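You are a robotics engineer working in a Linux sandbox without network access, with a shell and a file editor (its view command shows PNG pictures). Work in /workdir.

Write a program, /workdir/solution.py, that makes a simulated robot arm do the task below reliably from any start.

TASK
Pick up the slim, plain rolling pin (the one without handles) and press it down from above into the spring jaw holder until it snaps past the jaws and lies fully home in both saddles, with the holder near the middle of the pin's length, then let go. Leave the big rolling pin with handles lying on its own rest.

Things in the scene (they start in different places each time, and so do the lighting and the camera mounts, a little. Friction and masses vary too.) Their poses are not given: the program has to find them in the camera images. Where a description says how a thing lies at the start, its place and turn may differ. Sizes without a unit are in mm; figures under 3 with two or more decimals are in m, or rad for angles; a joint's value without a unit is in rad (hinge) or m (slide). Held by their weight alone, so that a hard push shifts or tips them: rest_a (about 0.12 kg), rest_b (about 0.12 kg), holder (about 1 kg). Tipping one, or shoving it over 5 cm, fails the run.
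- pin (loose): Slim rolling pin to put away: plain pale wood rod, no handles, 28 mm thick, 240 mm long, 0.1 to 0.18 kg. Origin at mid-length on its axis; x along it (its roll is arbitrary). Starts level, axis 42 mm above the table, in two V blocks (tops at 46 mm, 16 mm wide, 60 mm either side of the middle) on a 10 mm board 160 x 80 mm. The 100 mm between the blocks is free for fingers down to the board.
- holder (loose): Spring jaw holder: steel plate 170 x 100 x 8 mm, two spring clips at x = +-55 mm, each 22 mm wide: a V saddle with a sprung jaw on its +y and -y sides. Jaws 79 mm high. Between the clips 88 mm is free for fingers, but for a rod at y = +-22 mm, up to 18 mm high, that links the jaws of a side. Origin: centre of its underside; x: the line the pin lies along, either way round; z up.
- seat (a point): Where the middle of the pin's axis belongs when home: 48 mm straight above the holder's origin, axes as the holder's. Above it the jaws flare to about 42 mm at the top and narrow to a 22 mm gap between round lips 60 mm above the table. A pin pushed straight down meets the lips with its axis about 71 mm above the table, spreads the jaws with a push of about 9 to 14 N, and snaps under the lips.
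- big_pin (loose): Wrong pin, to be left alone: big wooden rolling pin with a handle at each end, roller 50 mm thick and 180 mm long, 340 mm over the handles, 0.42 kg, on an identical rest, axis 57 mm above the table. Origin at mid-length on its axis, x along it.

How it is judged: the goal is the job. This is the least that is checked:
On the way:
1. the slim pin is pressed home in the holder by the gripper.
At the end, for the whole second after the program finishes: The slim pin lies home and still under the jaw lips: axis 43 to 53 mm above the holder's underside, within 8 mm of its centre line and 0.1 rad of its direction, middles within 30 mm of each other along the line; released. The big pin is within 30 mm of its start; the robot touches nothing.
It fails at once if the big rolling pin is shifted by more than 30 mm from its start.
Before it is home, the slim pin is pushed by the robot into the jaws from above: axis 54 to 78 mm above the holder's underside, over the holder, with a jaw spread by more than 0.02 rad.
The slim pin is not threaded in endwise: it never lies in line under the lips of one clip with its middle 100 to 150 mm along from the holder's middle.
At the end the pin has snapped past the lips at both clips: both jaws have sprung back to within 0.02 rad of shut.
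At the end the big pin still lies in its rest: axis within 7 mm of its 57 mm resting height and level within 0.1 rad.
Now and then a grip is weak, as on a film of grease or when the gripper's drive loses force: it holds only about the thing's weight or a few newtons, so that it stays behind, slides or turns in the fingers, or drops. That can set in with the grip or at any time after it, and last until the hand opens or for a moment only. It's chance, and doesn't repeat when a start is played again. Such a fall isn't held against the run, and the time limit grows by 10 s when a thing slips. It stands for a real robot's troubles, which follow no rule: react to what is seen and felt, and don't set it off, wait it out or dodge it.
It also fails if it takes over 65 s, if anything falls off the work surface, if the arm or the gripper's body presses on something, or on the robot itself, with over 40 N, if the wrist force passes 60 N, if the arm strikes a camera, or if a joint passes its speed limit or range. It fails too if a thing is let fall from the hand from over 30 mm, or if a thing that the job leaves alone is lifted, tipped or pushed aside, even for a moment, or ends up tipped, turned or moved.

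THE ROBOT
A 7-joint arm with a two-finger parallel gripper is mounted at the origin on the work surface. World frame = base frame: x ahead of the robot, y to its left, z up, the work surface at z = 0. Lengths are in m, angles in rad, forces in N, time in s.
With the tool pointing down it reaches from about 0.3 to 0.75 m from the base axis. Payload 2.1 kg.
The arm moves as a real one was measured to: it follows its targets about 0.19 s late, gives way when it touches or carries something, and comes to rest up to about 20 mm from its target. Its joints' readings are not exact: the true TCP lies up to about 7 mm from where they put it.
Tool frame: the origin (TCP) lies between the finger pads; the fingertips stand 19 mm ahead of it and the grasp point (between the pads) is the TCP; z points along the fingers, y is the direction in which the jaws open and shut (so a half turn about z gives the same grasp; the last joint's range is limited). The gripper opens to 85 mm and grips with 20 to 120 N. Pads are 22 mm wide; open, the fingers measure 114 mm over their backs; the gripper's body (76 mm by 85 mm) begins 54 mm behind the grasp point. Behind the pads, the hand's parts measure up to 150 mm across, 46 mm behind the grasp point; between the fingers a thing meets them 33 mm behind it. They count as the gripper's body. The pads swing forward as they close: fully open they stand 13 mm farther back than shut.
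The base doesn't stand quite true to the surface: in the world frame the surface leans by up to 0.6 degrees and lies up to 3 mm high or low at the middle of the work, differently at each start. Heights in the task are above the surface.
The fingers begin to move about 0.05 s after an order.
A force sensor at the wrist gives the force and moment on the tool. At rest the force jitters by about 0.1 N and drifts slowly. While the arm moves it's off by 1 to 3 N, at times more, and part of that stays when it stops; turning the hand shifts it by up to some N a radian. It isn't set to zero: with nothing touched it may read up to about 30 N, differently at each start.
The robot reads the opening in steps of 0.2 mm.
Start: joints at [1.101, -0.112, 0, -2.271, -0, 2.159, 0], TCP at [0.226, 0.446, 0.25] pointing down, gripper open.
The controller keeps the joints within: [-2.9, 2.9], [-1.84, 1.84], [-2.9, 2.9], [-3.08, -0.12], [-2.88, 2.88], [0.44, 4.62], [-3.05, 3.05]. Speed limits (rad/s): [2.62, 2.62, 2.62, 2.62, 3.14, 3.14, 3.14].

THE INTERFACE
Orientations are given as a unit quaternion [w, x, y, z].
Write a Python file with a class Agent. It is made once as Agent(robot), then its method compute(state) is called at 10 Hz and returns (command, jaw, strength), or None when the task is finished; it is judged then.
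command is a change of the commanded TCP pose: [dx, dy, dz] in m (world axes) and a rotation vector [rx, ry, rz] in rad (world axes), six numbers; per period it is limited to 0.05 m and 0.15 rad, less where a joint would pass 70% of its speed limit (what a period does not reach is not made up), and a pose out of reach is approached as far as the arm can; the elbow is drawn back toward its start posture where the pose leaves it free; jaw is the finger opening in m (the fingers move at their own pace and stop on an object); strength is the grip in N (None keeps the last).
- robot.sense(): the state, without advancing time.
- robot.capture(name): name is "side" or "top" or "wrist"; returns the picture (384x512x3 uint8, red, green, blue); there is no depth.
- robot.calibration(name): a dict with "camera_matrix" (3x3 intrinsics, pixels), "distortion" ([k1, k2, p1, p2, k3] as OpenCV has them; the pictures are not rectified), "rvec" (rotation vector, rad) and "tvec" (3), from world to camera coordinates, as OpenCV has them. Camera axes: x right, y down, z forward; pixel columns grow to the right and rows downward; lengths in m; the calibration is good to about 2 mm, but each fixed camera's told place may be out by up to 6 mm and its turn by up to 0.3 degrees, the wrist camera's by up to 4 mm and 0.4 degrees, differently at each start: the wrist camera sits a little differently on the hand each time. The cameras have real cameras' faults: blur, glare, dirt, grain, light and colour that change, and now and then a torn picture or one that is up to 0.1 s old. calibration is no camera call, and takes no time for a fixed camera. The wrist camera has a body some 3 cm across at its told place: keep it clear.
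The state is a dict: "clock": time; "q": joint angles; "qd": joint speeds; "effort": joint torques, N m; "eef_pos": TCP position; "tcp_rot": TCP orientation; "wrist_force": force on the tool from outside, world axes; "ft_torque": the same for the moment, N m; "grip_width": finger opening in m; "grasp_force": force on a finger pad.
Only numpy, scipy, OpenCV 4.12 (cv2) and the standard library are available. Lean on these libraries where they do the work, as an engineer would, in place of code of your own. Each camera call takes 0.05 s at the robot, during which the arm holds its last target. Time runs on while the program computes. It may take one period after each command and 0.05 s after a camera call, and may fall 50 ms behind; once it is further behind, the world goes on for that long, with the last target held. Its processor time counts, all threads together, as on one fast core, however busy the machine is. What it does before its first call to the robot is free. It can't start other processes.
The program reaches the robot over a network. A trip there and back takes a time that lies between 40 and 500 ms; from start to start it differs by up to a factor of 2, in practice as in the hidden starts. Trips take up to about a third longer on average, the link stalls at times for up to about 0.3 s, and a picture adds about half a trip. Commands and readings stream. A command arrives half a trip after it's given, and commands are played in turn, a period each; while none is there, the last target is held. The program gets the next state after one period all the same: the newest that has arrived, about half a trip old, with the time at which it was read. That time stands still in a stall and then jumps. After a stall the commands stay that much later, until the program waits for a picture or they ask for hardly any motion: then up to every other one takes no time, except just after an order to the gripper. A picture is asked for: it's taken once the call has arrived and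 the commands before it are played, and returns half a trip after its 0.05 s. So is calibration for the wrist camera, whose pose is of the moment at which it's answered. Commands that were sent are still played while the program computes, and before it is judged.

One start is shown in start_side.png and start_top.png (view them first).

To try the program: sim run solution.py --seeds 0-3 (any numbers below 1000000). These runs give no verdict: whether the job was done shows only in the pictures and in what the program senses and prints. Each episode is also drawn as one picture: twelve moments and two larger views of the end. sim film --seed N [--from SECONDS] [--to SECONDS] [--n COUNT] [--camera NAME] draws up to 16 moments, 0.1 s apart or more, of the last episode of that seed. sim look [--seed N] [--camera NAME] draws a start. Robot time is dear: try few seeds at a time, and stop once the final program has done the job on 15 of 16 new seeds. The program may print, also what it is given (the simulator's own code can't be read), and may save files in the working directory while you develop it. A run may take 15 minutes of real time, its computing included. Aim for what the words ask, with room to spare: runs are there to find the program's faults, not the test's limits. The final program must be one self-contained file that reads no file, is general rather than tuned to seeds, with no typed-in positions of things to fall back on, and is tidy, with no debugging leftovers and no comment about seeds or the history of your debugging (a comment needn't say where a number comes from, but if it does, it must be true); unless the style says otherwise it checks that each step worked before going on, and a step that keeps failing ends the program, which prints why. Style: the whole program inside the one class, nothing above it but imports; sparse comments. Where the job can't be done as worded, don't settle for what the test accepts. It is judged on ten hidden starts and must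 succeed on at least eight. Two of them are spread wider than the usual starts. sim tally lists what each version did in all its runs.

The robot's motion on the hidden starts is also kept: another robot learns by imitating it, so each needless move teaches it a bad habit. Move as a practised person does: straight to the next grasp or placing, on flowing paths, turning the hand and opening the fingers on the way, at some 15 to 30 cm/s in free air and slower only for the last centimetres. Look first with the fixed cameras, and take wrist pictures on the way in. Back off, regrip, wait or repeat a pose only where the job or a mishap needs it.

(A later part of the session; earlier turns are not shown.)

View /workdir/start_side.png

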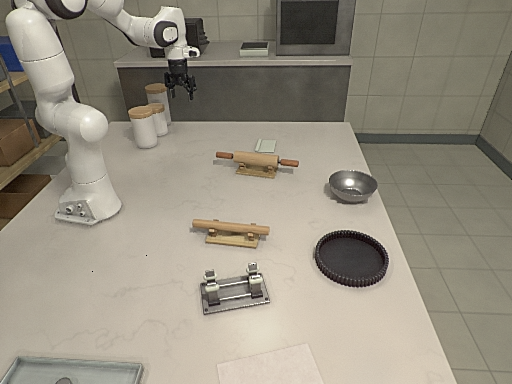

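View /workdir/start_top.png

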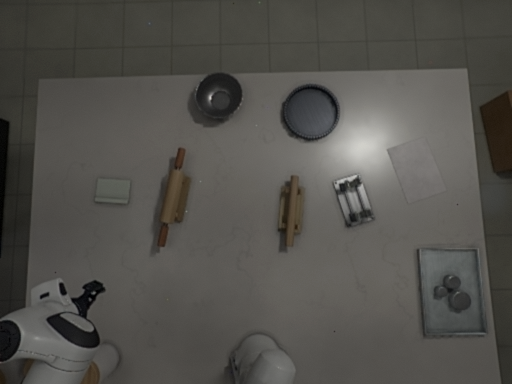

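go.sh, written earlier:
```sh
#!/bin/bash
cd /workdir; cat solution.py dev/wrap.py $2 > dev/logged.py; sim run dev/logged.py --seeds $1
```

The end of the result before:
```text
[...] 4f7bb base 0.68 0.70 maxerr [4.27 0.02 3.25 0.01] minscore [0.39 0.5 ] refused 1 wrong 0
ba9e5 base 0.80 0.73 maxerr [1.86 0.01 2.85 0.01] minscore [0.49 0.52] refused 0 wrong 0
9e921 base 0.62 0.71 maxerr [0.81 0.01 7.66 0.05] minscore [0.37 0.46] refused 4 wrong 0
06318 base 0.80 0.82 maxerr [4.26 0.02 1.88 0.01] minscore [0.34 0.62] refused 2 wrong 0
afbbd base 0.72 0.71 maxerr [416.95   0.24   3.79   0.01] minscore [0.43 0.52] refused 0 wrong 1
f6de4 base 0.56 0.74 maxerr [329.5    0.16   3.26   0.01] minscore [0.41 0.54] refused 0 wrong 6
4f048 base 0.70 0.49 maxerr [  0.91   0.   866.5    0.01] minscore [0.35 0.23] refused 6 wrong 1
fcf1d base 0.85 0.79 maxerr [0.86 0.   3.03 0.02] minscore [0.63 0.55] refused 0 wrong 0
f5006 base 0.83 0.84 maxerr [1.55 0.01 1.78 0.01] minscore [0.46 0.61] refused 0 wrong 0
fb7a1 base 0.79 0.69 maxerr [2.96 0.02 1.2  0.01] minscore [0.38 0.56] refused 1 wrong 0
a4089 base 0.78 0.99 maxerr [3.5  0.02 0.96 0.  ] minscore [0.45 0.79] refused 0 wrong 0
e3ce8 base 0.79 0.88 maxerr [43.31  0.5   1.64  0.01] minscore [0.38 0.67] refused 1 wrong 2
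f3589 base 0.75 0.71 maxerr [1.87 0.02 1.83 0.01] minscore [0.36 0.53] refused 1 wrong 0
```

```bash
cd /workdir && cat solution.py && cat dev/aug.py && cat dev/go.sh
```

```text
import cv2
import numpy as np
from scipy import fft, ndimage
from scipy.interpolate import CubicHermiteSpline
from scipy.optimize import least_squares
from scipy.spatial.transform import Rotation


class Agent:
    """Picks up the slim rolling pin and presses it home in the spring jaw holder.

    A pose is [x, y, z, yaw, pitch]. The hand's frame has x along a held pin and z up.
    """

    PERIOD = 0.1
    RADIUS, HALF = 0.014, 0.12
    REST_Z, SEAT_Z, SNAP_Z, LIP_Z, ENTRY_Z, CARRY_Z = 0.042, 0.048, 0.059, 0.071, 0.096, 0.15
    LOOK_HEIGHT, OPEN, NARROW, GRIP = 0.115, 0.062, 0.046, 60
    # How far a pose may be from its guess.
    ON_REST, IN_HOLDER = (0.025, 0.025, 0.012, 0.1, 0), (0.025, 0.012, 0.026, 0.06, 0.25)
    ANYHOW, IN_HAND, TURNED = (0.03, 0.025, 0.025, 0.15, 0.3), (0, 0.002, 0.02, 0.012, 0), (0, 0.002, 0.02, 0.012, 0.45)
    UP, FLIP = np.eye(5)[2], np.diag([1.0, -1.0, -1.0])

    WOOD, DARK = np.float32([1, 0, -1]), np.float32([-0.2, -0.2, -0.2])
    CELL, MAP_ORIGIN, MAP_SHAPE = 0.004, np.array([0.13, -0.64]), (200, 320)
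    YAWS = np.linspace(-np.pi / 2, np.pi / 2, 48, endpoint=False)

    # The arm: link a, d and twist; then a spring, damper and friction model fitted to its motion.
    LINKS = ((0, 0.333, 0), (0, 0, -90), (0, 0.316, 90), (0.0825, 0, 90), (-0.0825, 0.384, -90), (0, 0, 90),
             (0.088, 0, 90))
    FLANGE, TOOL = 0.107, 0.2614
    JOINT_SPRING, FLANGE_SPRING = np.diag([40, 30, 50, 25, 35, 25, 10]), np.diag([352] * 3 + [13.2] * 3)
    JOINT_DAMPER, FLANGE_DAMPER = np.diag([5.1, 6.9, 6.3, 5.6, 2.7, 2.0, 0.9]), np.diag([39] * 3 + [2.1] * 3)
    FRICTION = np.array([0.44, 1.11, 0.67, 0.9, 0.79, 0.86, 0.46])
    BIAS = np.array([0.5, 0.88, -0.37, -0.19, -0.18, 0.14, 0])

    def __init__(self, robot):
        cv2.setNumThreads(1)
        self.robot = robot
        self.rng = np.random.default_rng(0)
        self.cells = np.moveaxis(np.indices(self.MAP_SHAPE), 0, 2) * self.CELL + self.MAP_ORIGIN
        self.reachable = ((np.abs(np.linalg.norm(self.cells, axis=2) - 0.54) < 0.26)
                          & (self.cells[..., 0] > 0.2) & (np.abs(self.cells[..., 1]) < 0.58))
        self.templates = self.make_templates()
        self.steps = self.job()

    def compute(self, state):
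        self.state = state
        try:
            return next(self.steps, None)
        except RuntimeError as reason:
            print("Giving up:", reason)
            return None

    # The job

    def job(self):
        self.start()
        guess, spread, trouble = self.survey(), self.ON_REST, None
        for _ in range(8):
            pin = yield from self.look_at_pin(guess, spread, sink=0 if trouble else 0.065)
            if pin is not None and self.is_home(pin):
                print("The pin is home.")
                return
            if trouble:
                print("Trying again:", trouble)
            elif pin is not None:
                # Part of the fixed cameras' error at the pin is the same at the holder.
                self.holder += 0.5 * (pin - guess)
                self.table = self.holder[2]
                pin[2] = self.table + self.REST_Z
            spread = self.ANYHOW
            if pin is None:
                trouble = "the pin is not where it was expected"
                guess = yield from self.find_lost_pin()
            elif not (yield from self.grasp(pin)):
                trouble, guess = "the grasp failed", pin
                yield from self.let_go()
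            elif not (self.is_caught(pin) or (yield from self.carry())):
                trouble = "the pin slipped from the hand"
                guess = yield from self.after_slip(pin)
            else:
                trouble = "the pin did not go home"
                yield from self.press()
                yield from self.let_go()
                guess, spread = self.holder + 0.06 * self.UP, self.IN_HOLDER
        raise RuntimeError(trouble)

    def survey(self):
        """Finds the holder and both pins with the fixed cameras; returns the slim pin's pose."""
        for _ in range(3):
            views = [self.fixed_view(name) for name in ("top", "side")]
            high = self.birds_eye(views, self.REST_Z)
            self.big_pin, _ = self.search(high, "big_pin", 0)
            pin, pin_score = self.search(high, "pin", self.REST_Z, avoid=self.big_pin)
            self.holder, holder_score = self.search(self.birds_eye(views, 0.008), "holder", 0)
            if pin_score > 0.4 and holder_score > 0.4:
                return pin
        raise RuntimeError("the fixed cameras do not show the pin and the holder")

    def after_slip(self, pin):
        """Stops and opens the empty hand; returns where the pin is likely to be."""
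        self.jaw, self.load = self.OPEN, 0
        self.halt()
        if np.linalg.norm(self.offset(pin)[:2]) < 0.03:
            return pin
        return (yield from self.find_lost_pin())

    def find_lost_pin(self):
        """Rises and searches the table with all three cameras."""
        yield from self.wait(self.move(np.r_[self.goal[:2], 0.27, self.goal[3], 0], 1.2))
        for _ in range(4):
            views = [(yield from self.wrist_view()), self.fixed_view("side"), self.fixed_view("top")]
            pin, score = max((self.search(self.birds_eye(views, z), "pin", z, avoid=self.big_pin)
                              for z in (0.014, 0.03, 0.048, 0.07, 0.09)), key=lambda found: found[1])
            if score > 0.4:
                return pin
            yield from self.wait(self.move(np.r_[0.36, np.copysign(0.3, -self.goal[1]), 0.32, 0, 0]))
        raise RuntimeError("the pin cannot be found")

    def look_at_pin(self, guess, spread, sink):
        """Flies in over the pin and measures it while sinking on; None if it is not there."""
        height = max(guess[2], self.REST_Z) + self.LOOK_HEIGHT + sink / 4
        end = self.move(np.r_[guess[:2], height, guess[3], 0])
        self.move(self.goal - sink * self.UP, 1.3, delay=end - self.time - 0.45)
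        yield from self.wait(end if sink else end - 0.2)
        for _ in range(2):
            view = yield from self.wrist_view()
            pin, share = self.fit(view, self.pin_outline, guess, spread, 12000 if spread[4] else 3000, self.WOOD)
            if share < 0.5 or not self.has_wooden_ends(view, pin):
                continue
            if np.linalg.norm(pin[:2] - self.holder[:2]) < 0.07:
                self.hide(view, self.trace(view, self.pin_outline, pin)[1])
                self.measure_holder(view, 0.018)
            return pin
        return None

    def grasp(self, pin):
        """Comes down on the pin and closes; True if it is held firmly."""
        on_table = pin[2] < self.table + 0.032
        self.jaw = self.NARROW if on_table else self.OPEN
        hand = self.free_grasp(pin)
        over = np.r_[hand[:2], self.goal[2], hand[3:]]
        self.move(over)
        end = self.move(hand, 0.7 + (over[2] - hand[2]) / (0.1 if on_table else 0.2))
        zero = self.state["wrist_force"]
        while self.time < end or (self.time < end + 0.8 and self.is_astray(hand)):
            if self.state["wrist_force"][2] - zero[2] > 8 and self.offset(hand)[2] > 0.009:
                return False
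            yield self.step()
        self.held = self.relative(pin, hand) * (1, 0, 1, 0, 1)
        for _ in range(3):
            opening, self.jaw = self.jaw, 0
            for _ in range(10):
                yield self.step()
                if self.is_holding() and self.state["grasp_force"] > 0.6 * self.GRIP:
                    return True
            if not self.is_holding():
                break
            print("Gripping again: the grip is weak")
            yield from self.open_fingers(opening)
        return False

    def free_grasp(self, pin):
        """The grasp nearest to the pin's middle at which the hand clears the jaws and the big pin."""
        jaws = self.grid((-0.074, -0.055, -0.04, 0.04, 0.055, 0.074), (-0.027, 0.027), (0.06, 0.079))
        roller = self.grid(np.linspace(-0.09, 0.09, 10), (-0.022, 0, 0.022), (0.05, 0.078))
        handles = self.grid(np.linspace(-0.17, 0.17, 18), (-0.012, 0.012), 0.069)
        obstacles = np.vstack([self.place(jaws, self.holder), self.place(np.vstack([roller, handles]), self.big_pin)])
        for shift in sorted(np.linspace(-0.05, 0.05, 21), key=abs):
            hand = np.r_[self.place(np.array([[shift, 0, 0.007]]), pin)[0], pin[3], np.clip(pin[4], -0.25, 0.25)]
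            hand[2] = max(hand[2], self.table + 0.022)
            x, y, z = ((obstacles - hand[:3]) @ self.turn(hand)).T
            half_width = self.jaw / 2 + np.interp(z, (0.02, 0.046), (0.017, 0.035))
            if not np.any((np.abs(x) < 0.026) & (np.abs(y) < half_width) & (z > -0.019)):
                return hand
        raise RuntimeError("the pin lies where the hand has no room")

    def carry(self):
        """Takes the pin in an arc to just above the jaws; False if it is lost on the way."""
        self.load = 1.4
        above = self.hand_for(self.CARRY_Z)
        lift = self.move(np.r_[self.goal[:2], above[2], self.goal[3:]]) - self.time
        end = self.move(above, delay=0.4 * lift)
        self.move(above - 0.036 * self.UP, 1.3, delay=end - self.time - 0.5)
        while self.time < end:
            yield self.step()
            if not self.is_holding():
                return False
        for retakes in (3, 2, 1, 0):
            view = yield from self.wrist_view()
            if not self.is_holding():
                return False
            if (self.measure_held_pin(view) or retakes < 2) and self.measure_holder(view, 0.012):
                break
        else:
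            raise RuntimeError("the wrist camera does not show the holder")
        self.holder[2] = (self.holder[2] + self.table) / 2
        entry = self.hand_for(self.ENTRY_Z + 0.055 * abs(self.hand_for(0)[4] + self.held[4]))
        self.move(np.r_[entry[:2], self.goal[2], entry[3:]], 0.5)
        end = self.move(entry, 0.9)
        while self.time < end - 0.5 or (self.time < end + 1 and self.is_astray(entry)):
            yield self.step()
            if not self.is_holding():
                return False
        return True

    def press(self):
        """Pushes straight down past the lips and, once the pin has snapped, on to the saddles.

        The push grows only while the jaws hold the hand up, so that a pin which slides in the fingers is
        not driven in between the knuckles.
        """
        seat = self.hand_for(self.SEAT_Z)
        zero = self.state["wrist_force"]
        end = self.move(self.hand_for(self.SNAP_Z), 1.0)
        contact, deadline = end - 0.45, end + 3
        heights, peak, snapped = [np.inf] * 2, 0, False
        while self.time < deadline and self.is_holding():
            force = self.state["wrist_force"] - zero
            peak = max(peak, force[2])
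            heights.append(self.offset(seat)[2])
            held_up = heights[-1] > 0.012 and self.offset(self.due)[2] > 0.004
            stopped = abs(heights[-1] - heights[-3]) < 0.0015
            seated = snapped and heights[-1] < 0.006 and force[2] > 6
            if seated or (stopped and not held_up and self.time > end + 0.25) or np.linalg.norm(force) > 35:
                break
            self.touching = self.time > contact
            if not snapped and peak > 5.5 and force[2] < peak - 4:
                snapped, end = True, self.move(seat, 0.3)
            elif self.touching and (held_up or self.load > -3):
                self.load = max(self.load - 1.5, -20)
            yield self.step()

    def let_go(self):
        """Takes the push off, so that the arm does not lunge, and opens the fingers."""
        self.halt(back_off=True)
        self.load = 0
        yield self.step()
        yield from self.open_fingers(self.OPEN if self.goal[2] > 0.036 else self.NARROW)
        self.touching = False

    def open_fingers(self, width):
        self.jaw = width
        for _ in range(15):
            yield self.step()
            if self.state["grip_width"] > 2 * self.RADIUS + 0.004:
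                return
        raise RuntimeError("the fingers do not open")

    # What is where

    def is_holding(self):
        return abs(self.state["grip_width"] - 2 * self.RADIUS) < 0.005

    def relative(self, pose, frame):
        return np.r_[(pose - frame)[:3] @ self.turn(frame), (pose - frame)[3:]]

    def in_holder(self, pin):
        return self.relative(pin, self.holder)

    def is_aligned(self, pin):
        x, y, z, yaw, _ = np.abs(self.in_holder(pin))
        return x < 0.06 and y < 0.007 and z < 0.08 and yaw < 0.08

    def is_caught(self, pin):
        """Whether the pin lies in the jaws so that it should be pressed without being lifted."""
        x, _, z, _, _ = np.abs(self.in_holder(pin))
        return self.is_aligned(pin) and (x < 0.02 or z < self.LIP_Z - 0.005)

    def is_home(self, pin):
        x, _, z, _, pitch = np.abs(self.in_holder(pin))
        return self.is_aligned(pin) and x < 0.02 and z < self.SEAT_Z + 0.007 and pitch < 0.08

    def hand_for(self, height):
        """The hand's pose that puts the held pin level over the holder at this height."""
        hand = np.r_[self.holder[:2], self.holder[2] + height, self.holder[3] - self.held[3],
                     np.clip(-self.held[4], -0.25, 0.25)]
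        hand[:3] -= self.turn(hand) @ np.r_[np.clip(self.held[0], -0.02, 0.02), self.held[1:3]]
        return hand

    def measure_holder(self, view, height_spread):
        guess = np.r_[self.holder[:2], self.table, self.holder[3], 0]
        holder, share = self.fit(view, self.holder_outline, guess, (0.02, 0.02, height_spread, 0.08, 0.02), tries=2500)
        if share > 0.4:
            self.holder = holder
        return share > 0.4

    def measure_held_pin(self, view):
        """Measures how the pin lies in the hand and masks it out of the view."""
        local = dict(view, **self.mount)
        for spread, enough in ((self.IN_HAND, 0.75), (self.TURNED, 0.55)):
            held, share = self.fit(local, self.pin_outline, self.held, spread, 2000, self.WOOD)
            if share > enough:
                self.held = held
                break
        self.hide(view, self.trace(local, self.pin_outline, self.held)[1])
        return share > enough

    def has_wooden_ends(self, view, pin):
        """Tells the pin from the edges of a rest, which is shorter."""
        ends = self.grid((-0.11, -0.1, 0.1, 0.11), (-0.008, 0, 0.008), 0)
        pixels = self.project(view, self.place(ends.reshape(2, 6, 3), pin))
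        warmth, clear = (self.sample(view[key], pixels).mean(axis=1) for key in ("warmth", "clear"))
        return np.all(warmth[clear > 0.9] > np.median(view["warmth"][view["clear"] > 0]) + 0.12)

    # Motion: the path is a sum of overlapping minimum-jerk moves.

    def start(self):
        state, rot = self.state, self.hand_rotation()
        self.command = state["eef_pos"].copy(), Rotation.from_matrix(rot)
        self.goal = np.r_[state["eef_pos"], np.arctan2(rot[1, 0], rot[0, 0]), 0]
< truncated lines 313-482 >
...return dict(view, rot=rot @ self.mount["rot"], eye=self.state["eef_pos"] - since[:3] + rot @ self.mount["eye"])

    @staticmethod
    def hide(view, pixels):
        hull = cv2.convexHull(np.int32(np.clip(pixels, -2000, 2000)))
        cv2.fillConvexPoly(view["clear"], hull, 0)
        cv2.polylines(view["clear"], [hull], True, 0, 7)

    def hide_hand(self, view, width):
        y, tip = width / 2, -self.fingertip(width)
        boxes = [((-0.015, 0.015), (-0.03, 0.03), (0.059, 0.07))]
        for side in (np.ones(2), -np.ones(2)):
            boxes += [((-0.011, 0.011), side * (y, y + 0.013), (tip, tip + 0.04)),
                      ((-0.014, 0.014), side * (y + 0.002, y + 0.042), (tip + 0.044, 0.07)),
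                      ((-0.02, 0.02), side * (y * 0.7, y + 0.02), (0.053, 0.07))]
        for box in boxes:
            self.hide(view, self.project(view, self.grid(*box)))

    @staticmethod
    def project(view, points):
        p = (points - view["eye"]) @ (view["rot"] @ view["matrix"].T)
        return p[..., :2] / np.maximum(p[..., 2:], 1e-3)

    @staticmethod
    def sample(image, pixels, interpolation=cv2.INTER_LINEAR):
        return cv2.remap(image, np.ascontiguousarray(pixels, np.float32), None, interpolation)

    # Search of the whole table in bird's-eye maps

    def make_templates(self):
        """Spectra of each thing's template at every yaw."""
        gx, gy = np.meshgrid(*(fft.fftfreq(n, 1 / n) * self.CELL for n in self.MAP_SHAPE), indexing="ij")
        templates = {"pin": [], "big_pin": [], "holder": []}
        for yaw in self.YAWS:
            x, y = np.abs(gx * np.cos(yaw) + gy * np.sin(yaw)), np.abs(gy * np.cos(yaw) - gx * np.sin(yaw))

            def box(x0, x1, y0, y1):
                inside = (np.clip(0.5 + np.minimum(x - x0 if x0 else 1, x1 - x) / self.CELL, 0, 1)
                          * np.clip(0.5 + np.minimum(y - y0 if y0 else 1, y1 - y) / self.CELL, 0, 1))
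                return inside / inside.sum()

            templates["pin"].append([0.4 * box(0, 0.085, 0, 0.012) + 0.6 * box(0.085, 0.12, 0, 0.012)
                                     - 0.6 * box(0.085, 0.125, 0.018, 0.034) - 0.6 * box(0.122, 0.15, 0, 0.014)])
            templates["big_pin"].append([0.5 * box(0, 0.09, 0, 0.024) + 0.5 * box(0.1, 0.17, 0, 0.01)
                                         - 0.5 * box(0.1, 0.17, 0.018, 0.034) - 0.3 * box(0.173, 0.2, 0, 0.012)])
            lengthwise = (0.4 * box(0, 0.085, 0.047, 0.053) + 0.3 * box(0, 0.04, 0.016, 0.028)
                          - 0.3 * box(0.082, 0.088, 0, 0.05))
            busy = (0.5 * box(0.04, 0.075, 0, 0.035) - 0.25 * box(0, 0.1, 0.062, 0.075)
                    - 0.25 * box(0.097, 0.11, 0, 0.06))
            templates["holder"].append([-box(0, 0.085, 0, 0.05), -np.cos(2 * yaw) * lengthwise,
                                        -np.sin(2 * yaw) * lengthwise, busy])
        return {name: fft.rfft2(np.float32(layers)) for name, layers in templates.items()}

    def birds_eye(self, views, z):
        """Wood, edge direction and edge strength on a level plane at height z, averaged over the views."""
        total, count = 0, 0
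        for view in views:
            pixels = self.project(view, np.dstack([self.cells, np.full(self.MAP_SHAPE, z)])).astype(np.float32)
            clear, warmth, gx, gy = (self.sample(view[key], pixels) for key in ("clear", "warmth", "gx", "gy"))
            warmth[clear < 1] = np.median(warmth[::4, ::4][clear[::4, ::4] > 0])
            coarse = np.uint8(np.clip(warmth[::4, ::4] * 100 + 100, 0, 255))
            table = (cv2.resize(cv2.medianBlur(coarse, 21), warmth.shape[::-1]) - np.float32(100)) / 100
            ways = [d / (np.hypot(d[..., :1], d[..., 1:]) + 1e-6) for d in np.gradient(pixels, axis=(0, 1))]
            edges = self.edge_direction(*(gx * d[..., :1] + gy * d[..., 1:] for d in ways), 0.04)
            total = total + clear * np.array([np.clip((warmth - table - 0.08) / 0.25, 0, 1), *edges])
            count = count + clear
        return total / np.maximum(count, 1)

    def search(self, maps, name, z, avoid=None):
        """The level pose at which a thing's template fits the maps best, and its score."""
        template = self.templates[name]
        scores = fft.irfft2((template * fft.rfft2(maps[:template.shape[1]])).sum(axis=1))
        allowed = self.reachable.copy()
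        if avoid is not None:
            local = np.abs((self.cells - avoid[:2]) @ self.turn(avoid)[:2, :2])
            allowed &= (local[..., 0] > 0.2) | (local[..., 1] > 0.04)
        k, i, j = np.unravel_index(np.where(allowed, scores, -1).argmax(), scores.shape)
        near = np.take(scores[:, i - 2:i + 3, j - 2:j + 3], range(k - 2, k + 3), axis=0, mode="wrap")
        dk, di, dj = np.array(ndimage.center_of_mass(np.maximum(near - scores[k, i, j] + 0.07, 0))) - 2
        yaw = self.YAWS[k] + dk * np.pi / len(self.YAWS)
        return np.r_[self.cells[i, j] + self.CELL * np.array([di, dj]), z, yaw, 0], scores[k, i, j]

    # Outlines and their fit to a picture. An outline runs anticlockwise, in rows of [point, tangent, tone];
    # tone says how far to trust that the inside has the thing's colour.

    @staticmethod
    def line(a, b, spacing=0.006, tone=0):
        a, b = np.array(a, float), np.array(b, float)
        length = np.linalg.norm(b - a)
        n = max(2, round(length / spacing))
        return np.c_[a + np.outer((np.arange(n) + 0.5) / n, b - a), np.tile(np.r_[(b - a) / length, tone], (n, 1))]

    @staticmethod
    def arc(centre, u, v, radius, angles, tone=0):
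        c, s = np.cos(angles)[:, None], np.sin(angles)[:, None]
        return np.c_[centre + radius * (c * u + s * v), c * v - s * u, np.full_like(c, tone)]

    @staticmethod
    def mirrored(edges, axis):
        signs = 1 - 2 * np.eye(3)[axis]
        return np.vstack([edges, edges * np.r_[signs, -signs, 1]])

    def holder_outline(self, _):
        """Plate, screws, rods, hinge blocks, jaw tops and lips."""
        ex, ey, _ = np.eye(3)
        quarter = np.vstack([
            self.line((0.083, 0.05, 0.008), (0, 0.05, 0.008)),
            self.line((0.085, 0, 0.008), (0.085, 0.048, 0.008), 0.005),
            self.arc((0.078, 0.043, 0.01), ex, ey, 0.004, np.arange(12) * np.pi / 6, tone=1.5),
            self.line((0, 0.0195, 0.014), (0.036, 0.0195, 0.014), 0.012),
            self.line((0.036, 0.026, 0.014), (0, 0.026, 0.014), 0.012),
            self.line((0.069, 0.033, 0.019), (0.041, 0.033, 0.019), tone=1),
            self.line((0.065, 0.0247, 0.078), (0.045, 0.0247, 0.078)),
            self.arc((0.066, 0.019, 0.06), ex, ey, 0.008, np.linspace(-1.2, 1.2, 5)),
            self.arc((0.044, 0.019, 0.06), -ex, -ey, 0.008, np.linspace(-1.2, 1.2, 5))])
        return self.mirrored(self.mirrored(quarter, 0), 1)

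    def pin_outline(self, eye):
        """The pin's silhouette from the eye, running anticlockwise."""
        ex, r, half = np.eye(3)[0], self.RADIUS, self.HALF
        distance = np.hypot(eye[1], eye[2])
        up = np.r_[0, eye[1:]] / distance
        side = np.cross(up, ex)
        parts = []
        for s in (1, -1):
            rim = r * (up * r / distance + s * side * np.sqrt(1 - (r / distance) ** 2))
            parts.append(self.line(rim + s * (half - 0.003) * ex, rim - s * (half - 0.003) * ex, 0.005, tone=1))
            facing = -1 if s * eye[0] > half else 1
            parts.append(self.arc(s * half * ex, facing * up, s * side, r, np.linspace(-0.9, 0.9, 10), tone=1))
        return np.vstack(parts)

    @staticmethod
    def fingertip(width):
        """How far the fingertips stand ahead of the TCP."""
        return np.sqrt(0.057 ** 2 - (width / 2 - 0.0055) ** 2) - 0.0377

    def pad_outline(self, width):
        y, z = width / 2, -self.fingertip(width)
        pad = np.vstack([
            self.line((-0.011, y + 0.001, z), (-0.011, y + 0.006, z), 0.001),
            self.line((-0.008, y, z), (0.008, y, z), 0.002),
            self.line((0.011, y, z + 0.003), (0.011, y, z + 0.03), 0.003),
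            self.line((-0.011, y + 0.0072, z + 0.001), (-0.011, y + 0.0072, z + 0.025), 0.003)])
        return self.mirrored(pad, 1)

    @staticmethod
    def grid(xs, ys, zs):
        return np.stack(np.meshgrid(xs, ys, zs, indexing="ij"), -1).reshape(-1, 3)

    @staticmethod
    def turn(pose):
        return Rotation.from_euler("ZY", pose[..., 3:]).as_matrix()

    def place(self, points, pose):
        return points @ np.swapaxes(self.turn(pose), -1, -2) + pose[..., None, :3]

    def trace(self, view, outline, pose):
        """An outline's points, their pixels, the inward normals there and the tones."""
        edges = outline((view["eye"] - pose[:3]) @ self.turn(pose))
        pixels = self.project(view, self.place(edges[:, :3], pose))
        along = self.project(view, self.place(edges[:, :3] + 1e-4 * edges[:, 3:6], pose)) - pixels
        along /= np.linalg.norm(along, axis=1, keepdims=True)
        return edges[:, :3], pixels, np.c_[along[:, 1], -along[:, 0]], edges[:, 6:]

    def fit(self, view, outline, guess, spread, tries, colour=DARK):
        """The pose near the guess whose outline lies on the picture's edges, and the share of it that does."""
        spread = np.array(spread, float)
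        pose = self.fit_roughly(view, outline, guess, spread, tries, colour)
        for reach in (2.5, 1.5):
            points, pixels, normals, tones = self.trace(view, outline, pose)
            steps = np.arange(-reach, reach + 0.1, 0.25)
            probe = pixels[:, None] + normals[:, None] * steps[:, None]
            slope = sum(self.sample(view[key], probe, cv2.INTER_CUBIC) * n[:, None, None]
                        for key, n in zip(("gx", "gy"), normals.T))
            strength = np.linalg.norm(slope, axis=2)
            peak = (strength + 3 * tones * (slope @ colour)).argmax(axis=1)
            height = strength[np.arange(len(peak)), peak]
            seen = self.sample(view["clear"], probe).min(axis=1) > 0.9
            weight = seen * (peak > 0) * (peak < len(steps) - 1) * height / (height + 0.06)
            targets = pixels + normals * steps[peak, None]

            def misfit(u):
                moved = self.project(view, self.place(points, guess + u * spread))
                return np.r_[weight * np.sum((moved - targets) * normals, axis=1), 2 * u]

            start = np.clip((pose - guess) / np.maximum(spread, 1e-9), -1, 1)
            pose = guess + spread * least_squares(misfit, start, bounds=(-1.2, 1.2), loss="soft_l1", f_scale=0.4,
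                                                  max_nfev=6).x
        hits = (weight > 0.3) & (np.abs(steps[peak]) <= 1)
        return pose, hits.sum() / max(seen.sum(), 25)

    def fit_roughly(self, view, outline, guess, spread, tries, colour):
        """Random poses, of which the best climb on their own through ever sharper edge maps."""
        points, _, normals, tones = self.trace(view, outline, guess)
        points = np.float32(np.c_[points, np.ones(len(points))].T)
        nx, ny = normals.T
        weights = np.float32(np.c_[nx * nx - ny * ny, 2 * nx * ny, tones * normals]).ravel()
        cx, cy = (cv2.transform(view[key], colour[None]) for key in ("gx", "gy"))
        norm = cv2.sqrt(cx * cx + cy * cy + 0.03 ** 2)
        field = cv2.merge([layer * view["clear"] for layer in (*view["edges"], cx / norm, cy / norm)])

        def rate(poses, blur):
            placed = np.dstack([self.turn(poses), poses[:, :3] - view["eye"]])
            x, y, z = (np.float32(view["matrix"] @ view["rot"].T @ placed) @ points).swapaxes(0, 1)
            found = cv2.remap(cv2.GaussianBlur(field, (0, 0), blur), x / z, y / z, cv2.INTER_LINEAR)
            return np.einsum("ij,j->i", found.reshape(len(poses), -1), weights)

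        poses = guess + spread * self.rng.uniform(-1, 1, (tries, 5))
        scores = rate(poses, 2)
        for parents, children, scale, blur in ((60, 20, 0.2, 1.4), (40, 24, 0.12, 1), (20, 30, 0.07, 0.7),
                                               (6, 50, 0.04, 0.5)):
            jumps = scale * spread * self.rng.uniform(-1, 1, (parents, children, 5))
            jumps[:, 0] = 0
            poses = np.clip(poses[np.argsort(-scores)[:parents], None] + jumps, guess - spread, guess + spread)
            scores = rate(poses.reshape(-1, 5), blur).reshape(parents, children)
            poses, scores = poses[np.arange(parents), scores.argmax(axis=1)], scores.max(axis=1)
        return poses[scores.argmax()]
import os;os.environ['OPENBLAS_NUM_THREADS']='1'
import sys;sys.path.insert(0,'/workdir')
from u import *
import solution
from multiprocessing import Pool
np.set_printoptions(precision=2,suppress=True,linewidth=200)
A=solution.Agent(None)
S={}
for f in glob.glob('../data/p_*'):
    d=load(f);S[d['top_cal']['tvec'].tobytes()]=(f,d['st'],{n:d[n][0] for n in('top','side')},{n:d[n+'_cal'] for n in('top','side')})
for f in glob.glob('../data/r_*'):
    d=load(f);S[d['cal']['top']['tvec'].tobytes()]=(f,d['pics'][0]['a'],{p['name']:p['im'] for p in d['pics'][:2]},d['cal'])
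def one(a):
    f,st,ims,cal=a;rng=np.random.default_rng(1)
    class Rb:
        def sense(s):return st
        def calibration(s,n):return cal[n]
        def capture(s,n):return s.im[n]
    A.robot=rb=Rb();A.state=st;A.trip=.1;sc={}
    def srch(m,name,z,avoid=None):
        r=solution.Agent.search(A,m,name,z,avoid);sc[name]=r[1]
        if name=='holder': sc['next']=solution.Agent.search(A,m,name,z,r[0]*[1,1,1,1,1]+0)[1] if 0 else 0
        return r
    A.search=srch;rb.im=ims;p0=A.survey();h0=A.holder.copy();base=dict(sc);res=[]
    for k in range(12):
        rb.im={}
        for n in ims:
            im=ims[n].astype(np.float32);yy,xx=np.mgrid[:384,:512]
            for o in(p0,h0):
                u=proj(cal[n],o[:3])[0]+rng.normal(0,15,2);g=np.exp(-((xx-u[0])**2+(yy-u[1])**2)/2/rng.uniform(10,35)**2)[...,None];m=rng.integers(4)
                if m==0: im=im+g*rng.uniform(40,140)
                if m==1: w=g*rng.uniform(.3,.7);im=im*(1-w)+w*np.median(im)*rng.uniform(.5,1.1)
            im=cv2.GaussianBlur(im,(0,0),rng.uniform(.1,1.1))*rng.uniform(.6,1.2)*rng.uniform(.9,1.1,3)+rng.normal(0,rng.uniform(0,4),im.shape)
            rb.im[n]=np.uint8(np.clip(im,0,255))
        try: p=A.survey();res.append([np.linalg.norm((p-p0)[:2])*1e3,abs(p-p0)[3],np.linalg.norm((A.holder-h0)[:2])*1e3,abs(A.holder-h0)[3],sc['pin'],sc['holder']])
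        except RuntimeError: res.append([np.nan,np.nan,np.linalg.norm((A.holder-h0)[:2])*1e3,0,sc['pin'],sc['holder']])
    r=np.array(res);return f,base,r
with Pool(4) as p: out=p.map(one,list(S.values()))
for f,b,r in out: print(f[-9:-4],'base %.2f %.2f'%(b['pin'],b['holder']),'maxerr',np.nanmax(r[:,:4],0),'minscore',r[:,4:].min(0),'refused',np.isnan(r[:,0]).sum(),'wrong',((r[:,0]>18)|(r[:,2]>18)).sum())
#!/bin/bash
cd /workdir; cat solution.py dev/wrap.py $2 > dev/logged.py; sim run dev/logged.py --seeds $1
```

```bash
cd /workdir && sed -n 308,485p solution.py; cat dev/u.py; cat dev/wrap.py; cat dev/ed.py
```

View /workdir/start_top.png

```text

    def start(self):
        state, rot = self.state, self.hand_rotation()
        self.command = state["eef_pos"].copy(), Rotation.from_matrix(rot)
        self.goal = np.r_[state["eef_pos"], np.arctan2(rot[1, 0], rot[0, 0]), 0]
        self.time, self.moves, self.history = 0.0, [], [np.r_[state["clock"], self.goal]]
        self.trim, self.rub, self.error = np.zeros(6), np.zeros(7), np.zeros(6)
        self.jaw, self.load, self.touching = self.OPEN, 0, False
        self.wrist, self.trip = self.robot.calibration("wrist"), 0.13
        camera = self.camera_pose(self.wrist)
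        self.mount = {"rot": rot.T @ camera["rot"], "eye": rot.T @ (camera["eye"] - state["eef_pos"])}
        self.mount_checked, self.table = False, 0.0

    def hand_rotation(self):
        return Rotation.from_quat(self.state["tcp_rot"], scalar_first=True).as_matrix() @ self.FLIP

    def offset(self, pose):
        """Where the hand is, in the frame of a pose."""
        return (self.state["eef_pos"] - pose[:3]) @ self.turn(pose)

    def is_astray(self, pose):
        """Whether the hand runs beside its path, across the pin's direction."""
        return abs(self.error[:3] @ self.turn(pose)[:, 1]) > 0.0025

    @staticmethod
    def duration(change):
        return 0.5 + max(np.linalg.norm(change[:3]) / 0.21, np.abs(change[3:]).max() / 0.8)

    def move(self, goal, duration=None, delay=0.0):
        """Adds a move to the path and returns the time at which it ends."""
        change, self.goal = goal - self.goal, goal
        duration = duration or self.duration(change)
        self.moves.append((self.time + delay, duration, change))
        return self.time + delay + duration

    def path(self, time):
        pose = self.goal.copy()
        for start, duration, change in self.moves:
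            u = min(max((time - start) / duration, 0), 1)
            pose -= change * (1 - u ** 3 * (10 - 15 * u + 6 * u * u))
        return pose

    def halt(self, back_off=False):
        """Drops the rest of the path: brakes, or after a contact goes back to where the hand is."""
        here = self.path(self.time)
        run_on = (here - self.path(self.time - self.PERIOD)) * 1.5
        self.goal, self.moves = here, []
        if back_off:
            self.move(np.r_[self.state["eef_pos"], here[3:]], 0.2)
        else:
            self.moves.append((self.time - 0.45, 0.9, 2 * run_on))
            self.goal = here + run_on

    def wait(self, until):
        while self.time < until - 1e-6:
            yield self.step()

    def joints(self):
        """Origins and axes of the joints."""
        rot, point, origins, axes = Rotation.identity(), np.zeros(3), [], []
        for (a, d, twist), angle in zip(self.LINKS, self.state["q"]):
            rot = rot * Rotation.from_euler("x", twist, degrees=True)
            point = point + rot.apply((a, 0, d))
            origins.append(point)
            axes.append(rot.apply((0, 0, 1)))
            rot = rot * Rotation.from_euler("z", angle)
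        return np.array(origins), np.array(axes)

    def jacobians(self):
        """At the flange and at the TCP."""
        origins, axes = self.joints()
        return [np.vstack([np.cross(axes, origins[6] + length * axes[6] - origins).T, axes.T])
                for length in (self.FLANGE, self.TOOL)]

    def twist(self, position, rot, pose):
        """The shift and rotation vector that lead to a pose."""
        return np.r_[pose[:3] - position, Rotation.from_matrix(self.turn(pose) @ rot.T).as_rotvec()]

    def step(self, period=PERIOD):
        """The next command: the path's pose plus the lead that overcomes damping, friction and load."""
        clock = self.state["clock"]
        history = np.array(self.history[-12:])
        due, earlier = (np.array([np.interp(t, history[:, 0], column) for column in history[:, 1:].T])
                        for t in (clock, clock - self.PERIOD))
        self.due = due
        error = self.twist(self.state["eef_pos"], self.hand_rotation(), due)
        # An error along the way of travel is mostly the link's delay.
        scale = np.array([1, 1, 1, 0.2, 0.2, 0.2])
        travel = self.twist(earlier[:3], self.turn(earlier), due)
        error -= travel * (travel * scale ** 2 @ error) / (travel * scale ** 2 @ travel + 0.001 ** 2)
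        if self.touching:
            error *= (0, 0, 1, 0, 0, 0)
        else:
            calm = 1 / (1 + (np.linalg.norm(travel[:2]) / 0.003) ** 2)
            self.trim = np.clip(self.trim + 0.08 * calm * error, -0.012 / scale, 0.012 / scale)
        self.error = error

        self.time += period
        pose = self.path(self.time)
        back, ahead = (self.twist(pose[:3], self.turn(pose), self.path(self.time + t)) for t in (-0.1, 0.1))
        velocity, acceleration = (ahead - back) / 0.2, (ahead + back) / 0.01
        self.history.append(np.r_[max(clock + self.trip + 0.15, history[-1, 0] + 0.09), pose])

        flange, tool = self.jacobians()
        inverse = np.linalg.pinv(tool)
        elbow_return = -0.8 * self.state["q"][2] * (np.eye(7) - inverse @ tool)[2]
        speeds = inverse @ velocity + elbow_return
        self.rub += 0.5 * (np.tanh((speeds + inverse @ error * 4.5) / 0.015) - self.rub)
        torque = ((self.JOINT_DAMPER + flange.T @ self.FLANGE_DAMPER @ flange) @ speeds * 0.9
                  + tool[:3].T @ acceleration[:3] * 5
                  + 0.92 * self.FRICTION * self.rub - self.BIAS + tool[2] * self.load)
        lead = tool @ np.linalg.solve(self.JOINT_SPRING + flange.T @ self.FLANGE_SPRING @ flange, torque) + self.trim

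        position, rot = self.command
        change = np.r_[pose[:3] + lead[:3] - position,
                       (Rotation.from_rotvec(lead[3:]) * Rotation.from_matrix(self.turn(pose)) * rot.inv()).as_rotvec()]
        change /= max(1, np.linalg.norm(change[:3]) / 0.045, np.linalg.norm(change[3:]) / 0.14)
        self.command = position + change[:3], Rotation.from_rotvec(change[3:]) * rot
        return change, self.jaw, self.GRIP

    # Cameras

    @staticmethod
    def camera_pose(calibration):
        rot = Rotation.from_rotvec(calibration["rvec"]).as_matrix().T
        return {"rot": rot, "eye": -rot @ calibration["tvec"]}

    def capture(self, name, calibration):
        """Edge and wood-colour maps of a new, undistorted picture."""
        before = self.robot.sense()
        picture = self.robot.capture(name)
        self.state = after = self.robot.sense()
        took = max(after["clock"] - before["clock"], 0.05)
        self.trip += 0.4 * (min((took - 0.05) / 1.5, 0.3) - self.trip)
        joints = CubicHermiteSpline((-took, 0), (before["q"], after["q"]), (before["qd"], after["qd"]))
        matrix = calibration["camera_matrix"]
        picture = cv2.undistort(picture, matrix, calibration["distortion"])
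        log = cv2.GaussianBlur(cv2.log(picture.astype(np.float32) + 20), (0, 0), 0.7)
        gx, gy = (cv2.Sobel(log, cv2.CV_32F, *d, scale=0.125) for d in ((1, 0), (0, 1)))
        return {"q": joints(-min(took / 2, self.trip / 2 + 0.03)),
                "matrix": matrix, "gx": gx, "gy": gy, "warmth": cv2.transform(log, self.WOOD[None]),
                "edges": self.edge_direction(gx, gy, 0.05)[:2],
                "clear": np.pad(np.ones(np.array(picture.shape[:2]) - 8, np.float32), 4)}

    @staticmethod
    def edge_direction(gx, gy, faint):
        """Cosine and sine of twice the edges' angle, and their strength, all saturating above faint."""
        xx, yy, xy = (cv2.transform(g, np.float32([[1, 1, 1]]) / 3) for g in (gx * gx, gy * gy, gx * gy))
        norm = xx + yy + faint ** 2
        return (xx - yy) / norm, 2 * xy / norm, (xx + yy) / norm

    def fixed_view(self, name):
        calibration = self.robot.calibration(name)
        view = dict(self.capture(name, calibration), **self.camera_pose(calibration))
        arm = np.vstack([self.joints()[0], self.state["eef_pos"]])
        for link in zip(arm, arm[1:]):
            corners = np.array(link)[:, None] + self.grid(*[(-0.06, 0.06)] * 3)
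            self.hide(view, self.project(view, corners.reshape(-1, 3)))
        return view

    def wrist_view(self):
        # One long step keeps the arm moving while the picture is fetched.
        yield self.step(2.5 * self.PERIOD)
        view = self.capture("wrist", self.wrist)
        width = self.state["grip_width"]
        if not self.mount_checked:
            shift, share = self.fit(dict(view, **self.mount), lambda _: self.pad_outline(width), np.zeros(5),
                                    (0.006, 0.006, 0.006, 0, 0), tries=400)
            if share > 0.5:
                self.mount["eye"] = self.mount["eye"] - shift[:3]
                self.mount_checked = True
        self.hide_hand(dict(view, **self.mount), width)
        since = self.jacobians()[1] @ (self.state["q"] - view["q"])
        rot = Rotation.from_rotvec(-since[3:]).as_matrix() @ self.hand_rotation()
        return dict(view, rot=rot @ self.mount["rot"], eye=self.state["eef_pos"] - since[:3] + rot @ self.mount["eye"])

    @staticmethod
    def hide(view, pixels):
import numpy as np, cv2, pickle, glob
from scipy.spatial.transform import Rotation as R
def load(f): return pickle.load(open(f,'rb'))
def save(f,im): cv2.imwrite(f,im[...,::-1])
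def pose(c):
    Rm=R.from_rotvec(c['rvec']).as_matrix(); return Rm.T, -Rm.T@c['tvec']
def back(c,px,z):
    n=cv2.undistortPoints(np.array(px,float).reshape(-1,1,2),c['camera_matrix'],c['distortion']).reshape(-1,2)
    Rc,p=pose(c); d=np.c_[n,np.ones(len(n))]@Rc.T
    return p+d*((z-p[2])/d[:,2])[:,None]
def proj(c,P): return cv2.projectPoints(np.array(P,float).reshape(-1,3),c['rvec'],c['tvec'],c['camera_matrix'],c['distortion'])[0].reshape(-1,2)


import pickle, hashlib, time as _t
np.set_printoptions(precision=4, suppress=True, linewidth=200)
Base = Agent
class Spy:
    def __init__(s, r, d): s.r = r; s.d = d
    def sense(s): return s.r.sense()
    def calibration(s, n):
        c = s.r.calibration(n); s.d['cal'][n] = c; return c
    def capture(s, n):
        a = s.r.sense(); im = s.r.capture(n); s.d['pics'].append(dict(name=n, im=im, a=a, b=s.r.sense(), fits=[])); return im
class Agent(Base):
    def __init__(s, robot):
        s.d = dict(log=[], pics=[], cal={}); s.phase = ''
        super().__init__(Spy(robot, s.d))
    def compute(s, st):
        t = _t.process_time()
        c = super().compute(st)
        ph = s.steps.gi_yieldfrom.__name__ if s.steps.gi_yieldfrom else ''
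        k = hashlib.md5(s.d['cal']['top']['tvec'].tobytes()).hexdigest()[:5]
        if not s.phase: print('key', k)
        if ph != s.phase:
            print('%.2f' % s.state['clock'], ph); s.phase = ph; pickle.dump(s.d, open('/workdir/data/r_%s.pkl' % k, 'wb'))
        if c is None:
            k = hashlib.md5(s.d['cal']['top']['tvec'].tobytes()).hexdigest()[:5]; print('trip %.3f' % s.trip)
            pickle.dump(s.d, open('/workdir/data/r_%s.pkl' % k, 'wb'))
        else:
            s.d['log'].append(dict(st, c=c, ph=ph, ref=s.path(s.time), err=s.error.copy(), load=s.load, trim=s.trim.copy(), cpu=_t.process_time() - t, hol=s.holder.copy()))
        return c
    def search(s, maps, name, z, avoid=None):
        r = super().search(maps, name, z, avoid)
        if name != 'big_pin': print('   search', name, r[0], '%.2f' % r[1])
        return r
    def fit(s, view, outline, guess, spread, tries, colour=Base.DARK):
        r = super().fit(view, outline, guess, spread, tries, colour)
        print('   fit %-8s' % outline.__name__[:6], r[0], 'd', r[0] - guess, '%.2f' % r[1])
        s.d['pics'][-1]['fits'].append(dict(name=outline.__name__, rot=view['rot'], eye=view['eye'], guess=guess, spread=spread, pose=r[0], share=r[1], clear=view['clear'].astype(np.uint8)))
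        return r
s=open('/workdir/solution.py').read()
def rep(a,b):
    global s
    assert s.count(a)>=1,a
    s=s.replace(a,b)
def between(a,b,new):
    global s
    i=s.index(a);j=s.index(b,i);s=s[:i]+new+s[j:]
def done(): open('/workdir/solution.py','w').write(s)
```

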